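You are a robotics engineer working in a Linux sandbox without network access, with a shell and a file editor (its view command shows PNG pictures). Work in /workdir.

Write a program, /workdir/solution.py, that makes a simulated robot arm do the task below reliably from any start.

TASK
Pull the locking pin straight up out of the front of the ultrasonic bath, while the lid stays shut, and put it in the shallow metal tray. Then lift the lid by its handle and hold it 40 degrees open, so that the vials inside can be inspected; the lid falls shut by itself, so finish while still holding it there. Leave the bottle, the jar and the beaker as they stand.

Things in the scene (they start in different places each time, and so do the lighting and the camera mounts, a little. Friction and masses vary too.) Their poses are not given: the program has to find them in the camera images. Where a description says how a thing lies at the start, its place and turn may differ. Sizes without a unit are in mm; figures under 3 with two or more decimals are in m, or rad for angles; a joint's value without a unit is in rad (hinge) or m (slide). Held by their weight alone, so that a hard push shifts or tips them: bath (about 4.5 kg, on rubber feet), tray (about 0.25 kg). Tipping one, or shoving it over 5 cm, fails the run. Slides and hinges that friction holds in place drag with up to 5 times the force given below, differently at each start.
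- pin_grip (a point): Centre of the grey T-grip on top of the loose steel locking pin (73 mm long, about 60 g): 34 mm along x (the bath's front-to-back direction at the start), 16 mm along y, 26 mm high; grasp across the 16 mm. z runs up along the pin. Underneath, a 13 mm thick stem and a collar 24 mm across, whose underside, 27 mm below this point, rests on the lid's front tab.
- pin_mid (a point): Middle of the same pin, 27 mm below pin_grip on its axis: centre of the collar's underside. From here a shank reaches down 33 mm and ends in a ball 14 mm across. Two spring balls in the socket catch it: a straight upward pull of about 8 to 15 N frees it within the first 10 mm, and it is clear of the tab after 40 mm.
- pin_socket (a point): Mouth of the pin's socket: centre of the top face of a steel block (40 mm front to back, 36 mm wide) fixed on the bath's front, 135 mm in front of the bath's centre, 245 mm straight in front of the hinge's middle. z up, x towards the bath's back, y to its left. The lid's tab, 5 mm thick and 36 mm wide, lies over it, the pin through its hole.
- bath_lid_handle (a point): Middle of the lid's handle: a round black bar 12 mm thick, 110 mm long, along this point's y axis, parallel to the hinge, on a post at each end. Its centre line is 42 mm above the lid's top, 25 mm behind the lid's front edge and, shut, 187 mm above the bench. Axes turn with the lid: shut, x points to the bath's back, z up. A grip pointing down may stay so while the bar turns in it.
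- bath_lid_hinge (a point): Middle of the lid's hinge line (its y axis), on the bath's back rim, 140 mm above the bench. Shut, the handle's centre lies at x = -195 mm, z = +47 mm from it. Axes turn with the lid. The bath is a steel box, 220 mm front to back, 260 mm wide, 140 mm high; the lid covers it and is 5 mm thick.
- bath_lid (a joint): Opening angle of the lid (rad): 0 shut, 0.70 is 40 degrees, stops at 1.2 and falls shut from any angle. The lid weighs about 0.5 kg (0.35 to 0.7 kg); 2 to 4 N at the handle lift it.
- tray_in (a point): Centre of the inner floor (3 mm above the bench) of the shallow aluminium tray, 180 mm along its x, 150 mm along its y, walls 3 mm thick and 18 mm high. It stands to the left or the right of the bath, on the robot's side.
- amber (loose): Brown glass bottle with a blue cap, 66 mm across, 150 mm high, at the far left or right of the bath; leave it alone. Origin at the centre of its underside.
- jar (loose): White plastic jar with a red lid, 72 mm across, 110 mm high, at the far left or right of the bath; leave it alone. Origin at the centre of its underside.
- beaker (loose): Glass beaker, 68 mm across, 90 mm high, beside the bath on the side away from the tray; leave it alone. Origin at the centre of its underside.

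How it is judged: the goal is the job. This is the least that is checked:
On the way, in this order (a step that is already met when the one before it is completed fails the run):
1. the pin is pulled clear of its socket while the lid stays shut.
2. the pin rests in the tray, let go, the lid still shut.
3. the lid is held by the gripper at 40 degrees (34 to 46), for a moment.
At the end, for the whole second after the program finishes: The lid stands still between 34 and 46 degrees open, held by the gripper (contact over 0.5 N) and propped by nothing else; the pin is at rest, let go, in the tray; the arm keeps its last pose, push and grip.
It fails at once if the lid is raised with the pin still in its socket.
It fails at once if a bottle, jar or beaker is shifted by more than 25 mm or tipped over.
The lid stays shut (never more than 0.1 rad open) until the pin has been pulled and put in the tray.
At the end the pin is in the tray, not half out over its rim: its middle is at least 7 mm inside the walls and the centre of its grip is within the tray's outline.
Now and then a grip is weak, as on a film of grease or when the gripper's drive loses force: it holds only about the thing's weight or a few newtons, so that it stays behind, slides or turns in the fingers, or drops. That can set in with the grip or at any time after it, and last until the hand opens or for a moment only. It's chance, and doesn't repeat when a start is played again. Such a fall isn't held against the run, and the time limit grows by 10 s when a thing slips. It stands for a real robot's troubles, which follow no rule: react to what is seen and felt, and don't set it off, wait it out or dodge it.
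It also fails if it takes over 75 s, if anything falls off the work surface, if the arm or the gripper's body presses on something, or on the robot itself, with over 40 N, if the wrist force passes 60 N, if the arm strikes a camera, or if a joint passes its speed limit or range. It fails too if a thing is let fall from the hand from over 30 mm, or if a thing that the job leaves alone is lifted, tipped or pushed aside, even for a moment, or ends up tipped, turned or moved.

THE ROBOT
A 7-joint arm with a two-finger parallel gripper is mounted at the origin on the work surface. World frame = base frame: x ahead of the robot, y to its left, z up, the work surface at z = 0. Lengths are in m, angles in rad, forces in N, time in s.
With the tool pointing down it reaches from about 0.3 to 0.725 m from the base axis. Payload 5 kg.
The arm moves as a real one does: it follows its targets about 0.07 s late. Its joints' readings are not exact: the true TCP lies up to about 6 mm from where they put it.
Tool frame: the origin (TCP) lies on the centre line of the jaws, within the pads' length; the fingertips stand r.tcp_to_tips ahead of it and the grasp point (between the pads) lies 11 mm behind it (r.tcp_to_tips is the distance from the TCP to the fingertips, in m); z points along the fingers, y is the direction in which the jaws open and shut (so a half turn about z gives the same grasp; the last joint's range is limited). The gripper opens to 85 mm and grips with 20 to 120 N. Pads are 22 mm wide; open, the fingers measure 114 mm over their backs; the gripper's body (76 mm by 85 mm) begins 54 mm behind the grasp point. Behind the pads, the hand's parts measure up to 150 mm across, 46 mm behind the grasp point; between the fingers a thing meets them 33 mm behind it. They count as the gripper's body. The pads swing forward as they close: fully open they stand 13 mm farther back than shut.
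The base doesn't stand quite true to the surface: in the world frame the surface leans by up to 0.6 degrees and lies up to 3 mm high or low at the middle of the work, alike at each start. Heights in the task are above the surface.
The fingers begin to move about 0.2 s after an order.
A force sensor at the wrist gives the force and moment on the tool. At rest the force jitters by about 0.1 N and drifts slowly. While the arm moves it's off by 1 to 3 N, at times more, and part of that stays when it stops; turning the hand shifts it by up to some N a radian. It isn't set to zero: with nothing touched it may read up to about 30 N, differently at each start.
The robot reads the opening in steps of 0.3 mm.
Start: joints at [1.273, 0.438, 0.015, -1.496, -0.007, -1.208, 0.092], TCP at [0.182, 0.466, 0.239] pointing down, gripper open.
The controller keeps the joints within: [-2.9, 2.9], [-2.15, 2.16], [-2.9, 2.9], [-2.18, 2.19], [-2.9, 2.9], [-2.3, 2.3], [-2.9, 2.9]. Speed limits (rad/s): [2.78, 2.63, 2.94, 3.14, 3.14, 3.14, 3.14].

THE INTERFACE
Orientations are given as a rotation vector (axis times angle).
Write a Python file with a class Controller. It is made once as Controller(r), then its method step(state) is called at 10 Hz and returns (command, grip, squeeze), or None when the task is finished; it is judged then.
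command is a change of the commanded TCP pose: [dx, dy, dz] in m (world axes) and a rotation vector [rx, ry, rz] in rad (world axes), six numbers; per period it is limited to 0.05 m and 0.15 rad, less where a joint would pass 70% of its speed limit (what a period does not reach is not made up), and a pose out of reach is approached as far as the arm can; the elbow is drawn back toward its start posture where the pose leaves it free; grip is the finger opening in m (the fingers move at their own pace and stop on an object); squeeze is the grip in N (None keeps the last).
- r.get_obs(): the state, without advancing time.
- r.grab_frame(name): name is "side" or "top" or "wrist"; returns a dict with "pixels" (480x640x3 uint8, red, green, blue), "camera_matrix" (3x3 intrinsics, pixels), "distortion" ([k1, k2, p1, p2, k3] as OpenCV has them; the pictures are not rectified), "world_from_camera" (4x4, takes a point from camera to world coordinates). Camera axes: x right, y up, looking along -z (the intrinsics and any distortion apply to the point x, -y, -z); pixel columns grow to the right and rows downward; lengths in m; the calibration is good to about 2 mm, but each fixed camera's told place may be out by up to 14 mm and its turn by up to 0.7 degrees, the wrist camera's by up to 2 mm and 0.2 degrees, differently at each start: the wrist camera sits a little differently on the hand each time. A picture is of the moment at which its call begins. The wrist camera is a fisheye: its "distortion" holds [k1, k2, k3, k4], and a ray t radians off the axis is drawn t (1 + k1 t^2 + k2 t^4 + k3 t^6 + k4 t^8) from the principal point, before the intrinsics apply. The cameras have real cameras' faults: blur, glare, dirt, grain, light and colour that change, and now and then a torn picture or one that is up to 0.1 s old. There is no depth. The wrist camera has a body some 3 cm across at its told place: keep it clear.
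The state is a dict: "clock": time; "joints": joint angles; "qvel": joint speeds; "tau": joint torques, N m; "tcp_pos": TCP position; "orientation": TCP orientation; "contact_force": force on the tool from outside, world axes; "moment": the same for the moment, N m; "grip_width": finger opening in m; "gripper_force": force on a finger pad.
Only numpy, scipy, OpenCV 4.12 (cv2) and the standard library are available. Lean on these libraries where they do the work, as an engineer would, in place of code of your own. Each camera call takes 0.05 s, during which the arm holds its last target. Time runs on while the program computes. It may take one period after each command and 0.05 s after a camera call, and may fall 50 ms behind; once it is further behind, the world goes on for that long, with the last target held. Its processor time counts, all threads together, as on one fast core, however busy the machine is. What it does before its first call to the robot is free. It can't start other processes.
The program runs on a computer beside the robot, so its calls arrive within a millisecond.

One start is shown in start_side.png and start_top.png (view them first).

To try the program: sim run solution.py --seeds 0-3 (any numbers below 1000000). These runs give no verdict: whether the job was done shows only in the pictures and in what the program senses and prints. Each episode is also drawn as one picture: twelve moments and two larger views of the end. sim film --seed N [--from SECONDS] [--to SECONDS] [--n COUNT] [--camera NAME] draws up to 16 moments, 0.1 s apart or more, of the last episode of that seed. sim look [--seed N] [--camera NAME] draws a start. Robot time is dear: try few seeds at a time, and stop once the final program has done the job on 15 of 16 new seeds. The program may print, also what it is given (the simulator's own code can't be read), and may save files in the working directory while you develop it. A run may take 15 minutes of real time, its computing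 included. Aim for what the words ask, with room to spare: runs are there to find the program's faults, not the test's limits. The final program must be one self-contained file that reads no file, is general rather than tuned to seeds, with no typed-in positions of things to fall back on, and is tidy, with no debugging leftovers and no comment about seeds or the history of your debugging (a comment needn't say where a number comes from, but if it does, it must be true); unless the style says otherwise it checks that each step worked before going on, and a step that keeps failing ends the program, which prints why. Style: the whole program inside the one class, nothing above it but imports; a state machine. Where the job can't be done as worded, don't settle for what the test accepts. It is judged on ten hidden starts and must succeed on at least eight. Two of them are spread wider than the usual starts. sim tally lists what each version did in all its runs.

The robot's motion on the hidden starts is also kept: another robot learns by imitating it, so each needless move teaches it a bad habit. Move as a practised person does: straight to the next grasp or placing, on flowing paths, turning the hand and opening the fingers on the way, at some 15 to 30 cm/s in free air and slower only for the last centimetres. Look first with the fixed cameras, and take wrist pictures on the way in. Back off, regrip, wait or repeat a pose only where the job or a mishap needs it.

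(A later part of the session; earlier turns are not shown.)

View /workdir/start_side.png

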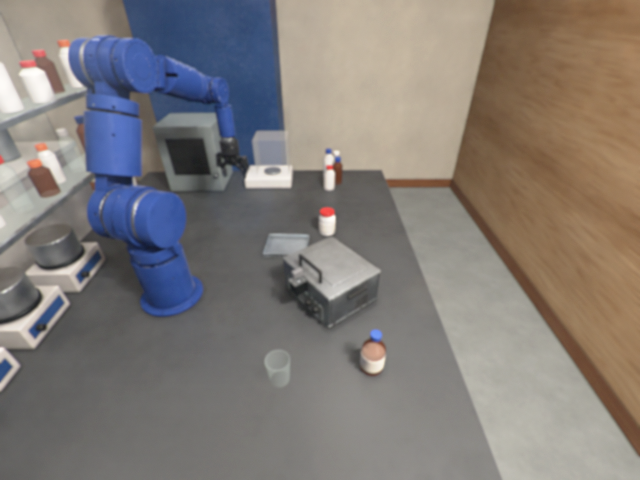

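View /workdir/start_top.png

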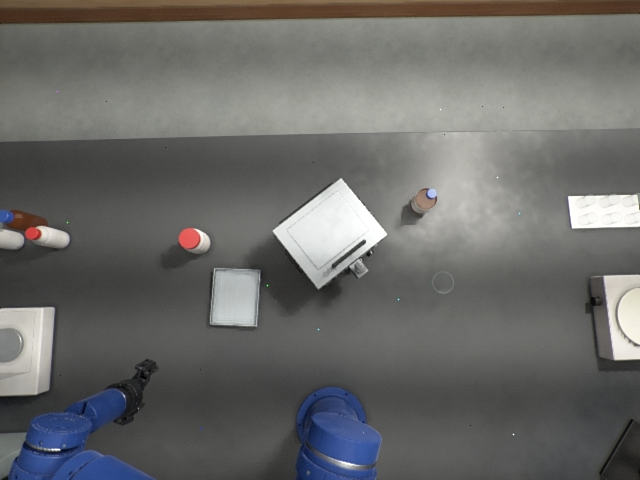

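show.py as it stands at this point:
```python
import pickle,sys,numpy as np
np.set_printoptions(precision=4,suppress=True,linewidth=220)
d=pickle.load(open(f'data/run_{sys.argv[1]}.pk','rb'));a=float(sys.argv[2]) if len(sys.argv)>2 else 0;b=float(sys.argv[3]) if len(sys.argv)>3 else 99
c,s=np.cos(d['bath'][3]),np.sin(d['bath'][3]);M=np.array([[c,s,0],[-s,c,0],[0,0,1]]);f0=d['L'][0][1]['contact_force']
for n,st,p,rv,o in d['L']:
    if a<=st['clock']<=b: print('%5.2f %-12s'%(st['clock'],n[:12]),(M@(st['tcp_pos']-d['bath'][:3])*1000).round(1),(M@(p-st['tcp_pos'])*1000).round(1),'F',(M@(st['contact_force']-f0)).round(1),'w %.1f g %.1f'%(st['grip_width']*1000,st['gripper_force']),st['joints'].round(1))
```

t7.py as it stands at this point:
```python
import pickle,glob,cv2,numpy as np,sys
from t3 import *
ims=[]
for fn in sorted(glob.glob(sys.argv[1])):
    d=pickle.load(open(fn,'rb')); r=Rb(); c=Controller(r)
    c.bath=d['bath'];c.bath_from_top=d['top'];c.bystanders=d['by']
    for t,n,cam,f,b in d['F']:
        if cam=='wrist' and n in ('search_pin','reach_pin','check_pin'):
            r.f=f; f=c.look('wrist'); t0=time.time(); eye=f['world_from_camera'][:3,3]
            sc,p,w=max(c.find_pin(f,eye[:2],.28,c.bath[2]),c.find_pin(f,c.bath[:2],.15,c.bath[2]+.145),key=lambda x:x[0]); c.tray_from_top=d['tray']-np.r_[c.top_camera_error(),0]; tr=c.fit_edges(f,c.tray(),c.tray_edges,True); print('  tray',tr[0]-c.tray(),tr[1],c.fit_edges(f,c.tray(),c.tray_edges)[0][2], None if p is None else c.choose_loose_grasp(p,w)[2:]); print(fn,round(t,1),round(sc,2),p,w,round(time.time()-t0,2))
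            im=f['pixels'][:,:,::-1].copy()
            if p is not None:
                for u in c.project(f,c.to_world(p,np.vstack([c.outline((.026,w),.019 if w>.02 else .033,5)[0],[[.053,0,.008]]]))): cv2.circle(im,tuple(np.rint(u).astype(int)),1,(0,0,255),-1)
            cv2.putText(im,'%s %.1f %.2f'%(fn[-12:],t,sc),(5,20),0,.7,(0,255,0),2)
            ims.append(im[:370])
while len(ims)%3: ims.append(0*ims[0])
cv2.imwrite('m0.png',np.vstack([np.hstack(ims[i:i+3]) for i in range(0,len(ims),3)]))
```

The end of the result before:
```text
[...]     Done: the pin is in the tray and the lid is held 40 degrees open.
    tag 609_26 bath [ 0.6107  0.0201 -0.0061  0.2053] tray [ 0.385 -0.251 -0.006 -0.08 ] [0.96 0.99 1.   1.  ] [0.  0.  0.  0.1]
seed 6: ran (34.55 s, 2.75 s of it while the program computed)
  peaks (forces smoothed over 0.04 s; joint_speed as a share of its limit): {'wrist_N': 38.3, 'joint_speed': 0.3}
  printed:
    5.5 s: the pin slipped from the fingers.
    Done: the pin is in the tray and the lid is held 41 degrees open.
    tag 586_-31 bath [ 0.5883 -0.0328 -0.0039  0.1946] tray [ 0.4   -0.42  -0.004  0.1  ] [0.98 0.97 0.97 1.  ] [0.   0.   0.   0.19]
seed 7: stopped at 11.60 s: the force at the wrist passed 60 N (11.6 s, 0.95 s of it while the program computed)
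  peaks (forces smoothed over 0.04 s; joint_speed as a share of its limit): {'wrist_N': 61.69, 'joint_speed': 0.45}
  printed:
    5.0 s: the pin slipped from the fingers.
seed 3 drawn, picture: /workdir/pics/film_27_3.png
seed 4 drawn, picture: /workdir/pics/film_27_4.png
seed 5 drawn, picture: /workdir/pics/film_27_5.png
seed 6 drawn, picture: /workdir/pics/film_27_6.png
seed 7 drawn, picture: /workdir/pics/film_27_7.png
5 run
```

```bash
cd /workdir; cp data/run_609_26.pk drops/b609.pk;cp data/run_586_-31.pk drops/b586.pk; python3 show.py 609_26 9 18 | cut -c1-115; python3 t7.py 'drops/b*'
```

View /workdir/m0.png

View /workdir/pics/film_27_7.png

```text
 9.29 reach_pin    [-476.4 -202.5  271.5] [ 1.  -9.7 -5.9] F [ 0.6 -0.9 -0. ] w 69.9 g 0.0 [-0.5  0.1 -0.4 -1.8  0.
 9.39 reach_pin    [-478.4 -205.2  270.7] [  4.3 -13.2 -17.8] F [ 0.3  0.1 -0.3] w 69.9 g 0.0 [-0.5  0.2 -0.4 -1.8 
 9.49 reach_pin    [-477.1 -214.3  265.1] [  4.   -8.9 -31.6] F [ 0.4 -1.5  1.2] w 60.1 g 0.0 [-0.5  0.2 -0.4 -1.8 
 9.59 reach_pin    [-475.8 -221.1  250. ] [  3.3  -5.2 -39. ] F [-1.1 -1.6  2. ] w 60.1 g 0.0 [-0.6  0.2 -0.3 -1.8 
 9.69 reach_pin    [-474.  -226.2  229.6] [  1.9  -1.8 -39.3] F [ 1.1 -1.3  2.2] w 60.1 g 0.0 [-0.6  0.3 -0.3 -1.8 
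 9.79 reach_pin    [-471.8 -229.7  207.3] [ -0.1   0.6 -37. ] F [ 0.9 -3.8 -0.2] w 60.1 g 0.0 [-0.6  0.3 -0.3 -1.8 
 9.89 reach_pin    [-471.2 -231.2  186. ] [ -0.6   1.6 -36.1] F [0.4 0.8 1.2] w 60.1 g 0.0 [-0.6  0.4 -0.3 -1.8  0.
 9.99 reach_pin    [-470.9 -232.1  165.8] [ -0.9   2.2 -38. ] F [ 1.  -1.   0.3] w 60.1 g 0.0 [-0.6  0.5 -0.2 -1.8 
10.09 reach_pin    [-470.4 -233.   145.3] [ -1.3   3.1 -43.1] F [ 0.3 -0.2  1.7] w 60.1 g 0.0 [-0.6  0.5 -0.2 -1.8 
10.19 reach_pin    [-469.9 -233.8  122.5] [ -1.9   3.9 -43.9] F [ 1.5 -0.1  0.2] w 60.1 g 0.0 [-0.6  0.6 -0.2 -1.8 
10.29 reach_pin    [-469.9 -233.6   96.9] [ -1.8   3.7 -36.1] F [-1.3 -0.6 -2.4] w 60.1 g 0.0 [-0.6  0.6 -0.1 -1.8 
10.39 reach_pin    [-470.  -232.3   72.9] [ -1.8   2.3 -24.3] F [ 0.5 -0.9 -1.2] w 60.1 g 0.0 [-0.6  0.7 -0.1 -1.8 
10.49 reach_pin    [-470.6 -231.1   56.1] [ -1.1   1.1 -14.4] F [ 0.6  0.1 -0.9] w 60.1 g 0.0 [-0.6  0.7 -0.1 -1.9 
10.59 reach_pin    [-471.2 -231.2   46.5] [ -0.6   1.3 -10.7] F [ 0.6 -0.6 -0.4] w 60.1 g 0.0 [-0.6  0.7 -0.1 -1.9 
10.69 reach_pin    [-470.9 -231.5   41. ] [ -0.9   1.6 -11.1] F [ 0.  -0.2 -0.6] w 60.1 g 0.0 [-0.6  0.7 -0.1 -1.9 
10.79 reach_pin    [-469.8 -231.4   35.6] [ -1.9   1.5 -10.4] F [ 1.6 -0.7 -0.6] w 60.1 g 0.0 [-0.6  0.7 -0.1 -1.9 
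10.89 reach_pin    [-469.7 -230.7   29.5] [-2.1  0.7 -6.4] F [ 0.3 -0.7 -0.6] w 60.1 g 0.0 [-0.6  0.8 -0.1 -1.9 -0.
10.99 reach_pin    [-470.4 -229.6   24.7] [-1.3 -0.3 -3.6] F [ 0.8 -0.6 -0.1] w 60.1 g 0.0 [-0.6  0.8 -0.1 -1.9 -0.
11.09 reach_pin    [-471.  -229.5   22.4] [-0.8 -0.5 -3.3] F [ 1.1 -0.5 -0.1] w 60.1 g 0.0 [-0.6  0.8 -0.1 -1.9 -0.
11.19 reach_pin    [-470.8 -230.    21. ] [-0.9  0.  -3.9] F [ 1.1 -0.5 -0.1] w 60.1 g 0.0 [-0.6  0.8 -0.1 -1.9 -0.
11.29 reach_pin    [-470.6 -230.1   19.2] [-1.1  0.2 -4.1] F [ 0.6  0.1 -0.3] w 60.1 g 0.0 [-0.6  0.8 -0.1 -1.9 -0.
11.39 reach_pin    [-470.7 -229.9   17. ] [-1.1 -0.1 -3.9] F [ 0.9 -0.3 -0.2] w 60.1 g 0.0 [-0.6  0.8 -0.1 -1.9 -0.
11.49 reach_pin    [-470.8 -229.7   14.8] [-1.  -0.3 -3.7] F [ 0.8 -0.1 -0.1] w 60.1 g 0.0 [-0.6  0.8 -0.1 -1.9 -0.
11.59 reach_pin    [-470.9 -229.6   12.7] [-0.9 -0.3 -3.6] F [ 1.4 -0.2  0. ] w 60.1 g 0.0 [-0.6  0.8 -0.1 -1.9 -0.
11.69 reach_pin    [-470.9 -229.6   10.7] [-0.9 -0.3 -3.6] F [ 0.5 -0.8  0.7] w 60.1 g 0.0 [-0.6  0.8 -0.1 -1.9 -0.
11.79 reach_pin    [-470.9 -229.6    8.8] [-0.9 -0.3 -3.6] F [ 0.1 -0.6 -0. ] w 60.1 g 0.0 [-0.6  0.8 -0.1 -1.9 -0.
11.89 reach_pin    [-470.8 -229.6    6.8] [-0.9 -0.3 -3.6] F [ 0.8 -1.2  0.2] w 60.1 g 0.0 [-0.6  0.8 -0.1 -1.9 -0.
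11.99 reach_pin    [-471.  -229.6    4.9] [-0.8 -0.3  6.4] F [ 6.9 -1.3 25.8] w 60.1 g 13.1 [-0.6  0.8 -0.1 -1.9 -0
12.09 grip_pin     [-471.1 -229.6    4.7] [-0.7 -0.3  6.6] F [15.7 -0.7 47.4] w 60.1 g 23.8 [-0.6  0.8 -0.1 -1.9 -0
12.19 grip_pin     [-470.7 -230.     6.8] [-1.1  0.1  4.5] F [ 1.2 -0.9  0.5] w 60.1 g 0.0 [-0.6  0.8 -0.1 -1.9 -0.
12.29 grip_pin     [-471.  -229.6    7.9] [-0.7 -0.4  3.4] F [2.5 1.4 2.3] w 46.8 g 1.3 [-0.6  0.8 -0.1 -1.9 -0.1 -
12.39 grip_pin     [-471.6 -228.8    9. ] [ 0.1 -0.7  2.3] F [11.   6.4 31.9] w 33.8 g 17.8 [-0.6  0.8 -0.1 -1.9 -0
12.49 grip_pin     [-471.5 -228.8    9.3] [ 0.  -0.7  4.5] F [ 2.4  7.8 10.8] w 33.6 g 18.3 [-0.6  0.8 -0.1 -1.9 -0
12.59 carry_pin    [-471.5 -229.     9.6] [ 0.  -0.5  7.5] F [ 0.7 -1.   3.1] w 33.0 g 49.6 [-0.6  0.8 -0.1 -1.9 -0
12.69 carry_pin    [-471.5 -228.9   11.7] [-0.  -0.6 11.2] F [ 0.6 -0.6 -1.3] w 33.8 g 9.0 [-0.6  0.8 -0.1 -1.9 -0.
12.79 carry_pin    [-471.7 -228.5   16.7] [ 0.2 -1.  16.9] F [ 1.  -1.  -0.6] w 32.7 g 51.3 [-0.6  0.8 -0.1 -1.9 -0
12.89 carry_pin    [-472.  -227.9   24.9] [ 0.5 -1.6 25.3] F [ 0.7 -1.1 -1.8] w 32.7 g 51.3 [-0.6  0.8 -0.1 -1.9 -0
12.99 carry_pin    [-472.4 -226.1   37.6] [ 0.9 -3.4 34.8] F [-1.  -0.1 -1.8] w 32.7 g 51.3 [-0.6  0.7 -0.1 -1.9 -0
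13.09 carry_pin    [-472.8 -224.5   55.8] [ 1.2 -5.  43.6] F [ 1.   1.  -1.4] w 32.7 g 51.4 [-0.6  0.7 -0.1 -1.9 -0
13.19 carry_pin    [-472.8 -225.1   79.9] [ 1.3 -4.5 46.9] F [-0.4  0.5 -3.3] w 32.7 g 51.4 [-0.6  0.7 -0.1 -1.9 -0
13.29 carry_pin    [-472.4 -225.9  107.6] [ 2.1 -3.5 46.5] F [-0.   1.6 -1.9] w 32.7 g 51.4 [-0.6  0.6 -0.1 -1.8 -0
13.39 carry_pin    [-471.6 -226.2  135.8] [ 4.5 -2.7 45.5] F [-0.4  0.2  0. ] w 32.7 g 51.4 [-0.6  0.6 -0.1 -1.8 -0
13.49 carry_pin    [-469.8 -226.   163.3] [ 9.  -2.  44.6] F [ 1.  -1.6  0.6] w 32.7 g 51.4 [-0.6  0.5 -0.1 -1.8 -0
13.59 carry_pin    [-466.8 -225.8  190.6] [16.7 -0.8 42.5] F [-0.3  1.1  0. ] w 32.7 g 51.4 [-0.6  0.5 -0.1 -1.7 -0
13.69 carry_pin    [-461.9 -225.7  217.5] [28.   1.4 36. ] F [ 0.2 -1.4 -2.2] w 32.7 g 51.4 [-0.6  0.4 -0.1 -1.7 -0
13.79 carry_pin    [-450.9 -225.4  242.1] [37.4  3.9 23.9] F [-0.6 -1.4 -0.2] w 32.7 g 51.4 [-0.6  0.4 -0.1 -1.6 -0
13.89 carry_pin    [-432.3 -223.8  260.5] [43.9  5.9 10.5] F [ 0.4 -0.6  0.3] w 32.7 g 51.4 [-0.6  0.4 -0.1 -1.6 -0
13.99 carry_pin    [-409.4 -221.3  272.8] [47.4  7.  -4.6] F [ 0.5 -1.3  0.2] w 32.7 g 51.4 [-0.6  0.4 -0.1 -1.5 -0
14.09 carry_pin    [-383.1 -218.4  277.1] [ 42.7   7.1 -19.3] F [-0.9 -0.1  0.5] w 32.7 g 51.4 [-0.5  0.4 -0.  -1.5
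14.19 carry_pin    [-356.8 -215.2  271.6] [ 33.9   6.3 -31.9] F [2.2 1.4 0.8] w 32.7 g 51.4 [-0.5  0.5 -0.  -1.5 -0
14.29 carry_pin    [-338.2 -210.   258.9] [ 27.6   2.9 -43.6] F [ 1.9  0.1 -0.5] w 32.7 g 51.4 [-0.5  0.5 -0.  -1.4
14.39 carry_pin    [-321.8 -208.6  238.7] [ 18.6   2.4 -49.7] F [ 2.2 -1.5 -0.7] w 32.7 g 51.4 [-0.5  0.5  0.  -1.4
14.49 carry_pin    [-308.7 -209.3  214.8] [  9.5   3.7 -52.9] F [ 1.7 -0.7 -0.4] w 32.7 g 51.4 [-0.5  0.6  0.  -1.4
14.59 carry_pin    [-302.9 -208.4  187.8] [  5.3   3.1 -53.3] F [ 2.1 -1.5 -0.8] w 32.7 g 51.4 [-0.5  0.6  0.  -1.5
14.69 carry_pin    [-300.  -207.8  160.5] [  2.6   2.5 -53.3] F [ 1.8 -0.8  0.6] w 32.7 g 51.4 [-0.5  0.7  0.  -1.5
14.79 carry_pin    [-298.4 -207.6  133.2] [  1.    2.3 -52.5] F [ 0.9 -1.9 -1.5] w 32.7 g 51.4 [-0.5  0.7  0.  -1.5
14.89 carry_pin    [-297.9 -207.1  106.1] [  0.5   1.8 -46.6] F [-0.4 -1.4 -1.2] w 32.7 g 51.4 [-0.5  0.7  0.  -1.5
14.99 carry_pin    [-298.  -206.3   80.9] [  0.7   1.  -36.8] F [ 2.7  0.8 -1. ] w 32.7 g 51.4 [-0.5  0.8  0.  -1.5
15.09 carry_pin    [-298.1 -205.8   60.7] [  0.8   0.5 -26.4] F [ 1.1  1.7 -1.3] w 32.7 g 51.4 [-0.5  0.8  0.  -1.6
15.19 carry_pin    [-297.4 -205.8   46.4] [  0.1   0.5 -18.9] F [-0.9  0.  -0.7] w 32.7 g 51.4 [-0.5  0.8  0.  -1.6
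15.29 carry_pin    [-296.5 -205.9   36.2] [ -0.8   0.6 -13.9] F [-0.1 -1.2 -2.1] w 32.7 g 51.4 [-0.5  0.8  0.  -1.6
15.39 carry_pin    [-296.  -205.5   28.6] [-1.3  0.2 -8.9] F [ 1.1 -0.6 -1.9] w 32.7 g 51.4 [-0.5  0.9  0.  -1.6 -0
15.49 set_down     [-296.2 -205.    23.2] [-1.2 -0.3 -5.9] F [ 0.  -0.5 -1.4] w 32.7 g 51.4 [-0.5  0.9  0.  -1.6 -0
15.59 set_down     [-296.2 -204.8   20.1] [-1.2 -0.5 -5.3] F [ 0.5 -0.7 -1.1] w 32.7 g 51.4 [-0.5  0.9  0.  -1.6 -0
15.69 set_down     [-295.8 -205.    17.6] [-1.5 -0.3 -5.4] F [ 1.2 -0.8 -1. ] w 32.7 g 51.4 [-0.5  0.9  0.  -1.6 -0
15.79 set_down     [-295.8 -204.9   15.1] [-1.5 -0.4  0. ] F [ 0.7 -0.3 10.9] w 32.7 g 52.8 [-0.5  0.9  0.  -1.6 -0
15.89 release      [-296.3 -204.7   14. ] [-1.  -0.6  1.1] F [ 3.5  0.1 23.4] w 32.7 g 54.5 [-0.5  0.9  0.  -1.6 -0
15.99 release      [-296.3 -204.7   14. ] [-1.  -0.6  1.1] F [ 3.8  0.  23.9] w 32.7 g 54.6 [-0.5  0.9  0.  -1.6 -0
16.09 release      [-296.4 -204.7   13.9] [-1.  -0.6  4.5] F [ 1.1 -0.7  0.3] w 44.6 g 0.0 [-0.5  0.9  0.  -1.6 -0.
16.19 approach     [-296.4 -204.7   13.9] [-1.  -0.6 12.6] F [ 0.7 -0.6 -0.2] w 45.1 g 0.0 [-0.5  0.9  0.  -1.6 -0.
16.29 approach     [-297.2 -204.2   16.7] [-0.1 -1.1 24.1] F [ 1.7 -0.9 -1.3] w 45.1 g 0.0 [-0.5  0.9  0.  -1.6 -0.
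16.39 approach     [-298.9 -203.6   27.5] [ 1.6 -1.7 33.1] F [ 1.4 -0.8 -1.2] w 45.1 g 0.0 [-0.5  0.9  0.  -1.6 -0.
16.49 approach     [-299.3 -203.    45.1] [ 2.  -2.3 41. ] F [1.3 0.2 0.1] w 45.1 g 0.0 [-0.5  0.8  0.  -1.6 -0.1 -
16.59 approach     [-297.5 -200.8   66.9] [ 0.2 -4.5 46.5] F [ 1.4 -0.  -3.6] w 45.1 g 0.0 [-0.5  0.8  0.  -1.6 -0.
16.69 approach     [-295.2 -199.8   92.9] [-2.1 -5.4 47.7] F [ 0.9 -0.5 -0.1] w 45.1 g 0.0 [-0.5  0.7  0.  -1.6 -0.
16.79 approach     [-295.4 -201.1  121.1] [-0.1 -2.4 46.7] F [-1.8 -0.1  1.6] w 45.1 g 0.0 [-0.5  0.7  0.  -1.5 -0.
16.89 approach     [-296.2 -202.2  148.9] [ 5.1  2.9 45.4] F [ 1.1 -1.1 -0.1] w 45.1 g 0.0 [-0.5  0.6 -0.  -1.5 -0.
16.99 approach     [-294.9 -201.1  176. ] [11.5  9.2 43.4] F [ 3.1 -0.4  2.9] w 45.1 g 0.0 [-0.5  0.6 -0.  -1.5 -0.
17.09 approach     [-289.8 -196.5  202.1] [17.9 15.8 39.3] F [ 2.2 -0.9  1.8] w 45.1 g 0.0 [-0.4  0.6 -0.  -1.5  0.
17.19 approach     [-280.8 -188.4  226.3] [24.  22.3 32.2] F [ 1.8 -2.4 -1.2] w 45.1 g 0.0 [-0.4  0.5 -0.  -1.5  0.
17.29 approach     [-267.8 -176.7  247.2] [28.6 27.5 23.3] F [ 1.  -2.2  3.1] w 45.1 g 0.0 [-0.4  0.5 -0.  -1.4  0.
17.39 approach     [-251.5 -161.5  262.9] [31.2 30.6 14.5] F [-0.8  0.5  3.4] w 45.1 g 0.0 [-0.3  0.5 -0.1 -1.4  0.
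17.49 approach     [-233.5 -143.5  273.4] [32.7 31.4  7.3] F [ 0.2 -0.9  2.4] w 45.1 g 0.0 [-0.3  0.4 -0.1 -1.4  0.
17.59 approach     [-217.  -123.1  279.4] [35.9 30.   1.7] F [-1.  -1.9  1.5] w 45.1 g 0.0 [-0.2  0.4 -0.1 -1.4  0.
17.69 approach     [-197.6 -104.2  281.3] [36.  30.  -0.2] F [-0.4 -0.9 -2. ] w 45.1 g 0.0 [-0.2  0.4 -0.1 -1.4  0.
17.79 approach     [-178.2  -84.7  281.9] [35.  29.1 -1.1] F [ 0.4  1.  -2.5] w 45.1 g 0.0 [-0.1  0.4 -0.1 -1.4  0.
17.94 approach     [-157.5  -62.9  284.2] [32.7 25.9 -4.4] F [-0.4 -2.8 -1.5] w 45.1 g 0.0 [-0.1  0.4 -0.1 -1.4  0.
  tray [ 0.0001 -0.0021 -0.      0.001 ] 1.0 -0.00583633200903699 (0.016, np.float64(0.20336115917817743))
drops/b586.pk 6.8 0.55 [0.5473 0.0591 0.1411 0.7854] 0.016 0.94
  tray [ 0.0028 -0.0046  0.      0.0185] 1.0 -0.0014920317168619656 (0.016, np.float64(0.06208200740052536))
drops/b586.pk 9.3 0.55 [ 0.6423 -0.1348  0.1411  0.    ] 0.016 0.9
  tray [ 0.0017 -0.0056  0.      0.0116] 1.0 -0.00243046526341374 None
drops/b586.pk 11.4 0.54 None None 0.93
  tray [ 0.0003 -0.0033 -0.      0.0038] 1.0 -0.004330053881289022 None
drops/b586.pk 13.5 0.54 None None 0.85
  tray [-0.0017 -0.0007 -0.      0.0012] 1.0 -0.006851509856210839 (0.016, np.float64(1.4732356446437134))
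drops/b586.pk 15.8 0.56 [ 0.16   -0.2714 -0.0039  3.7961] 0.016 0.83
  tray [-0.0019 -0.0001 -0.     -0.0003] 1.0 -0.007841035322447147 (0.016, np.float64(1.4707504259113833))
drops/b586.pk 17.3 0.55 [ 0.1459 -0.2626 -0.0039  3.927 ] 0.016 0.83
  tray [ 0.0039  0.001  -0.     -0.0049] 1.0 -0.006915443746853918 (0.034, np.float64(0.803159458830387))
drops/b609.pk 6.6 0.72 [ 0.199  -0.3021 -0.0061  6.0214] 0.034 0.9
  tray [ 0.0022  0.0018 -0.     -0.0037] 1.0 -0.007232943472238679 (0.034, np.float64(0.8031764607375824))
drops/b609.pk 8.7 0.74 [ 0.1978 -0.3017 -0.0061  6.0214] 0.034 0.89
```

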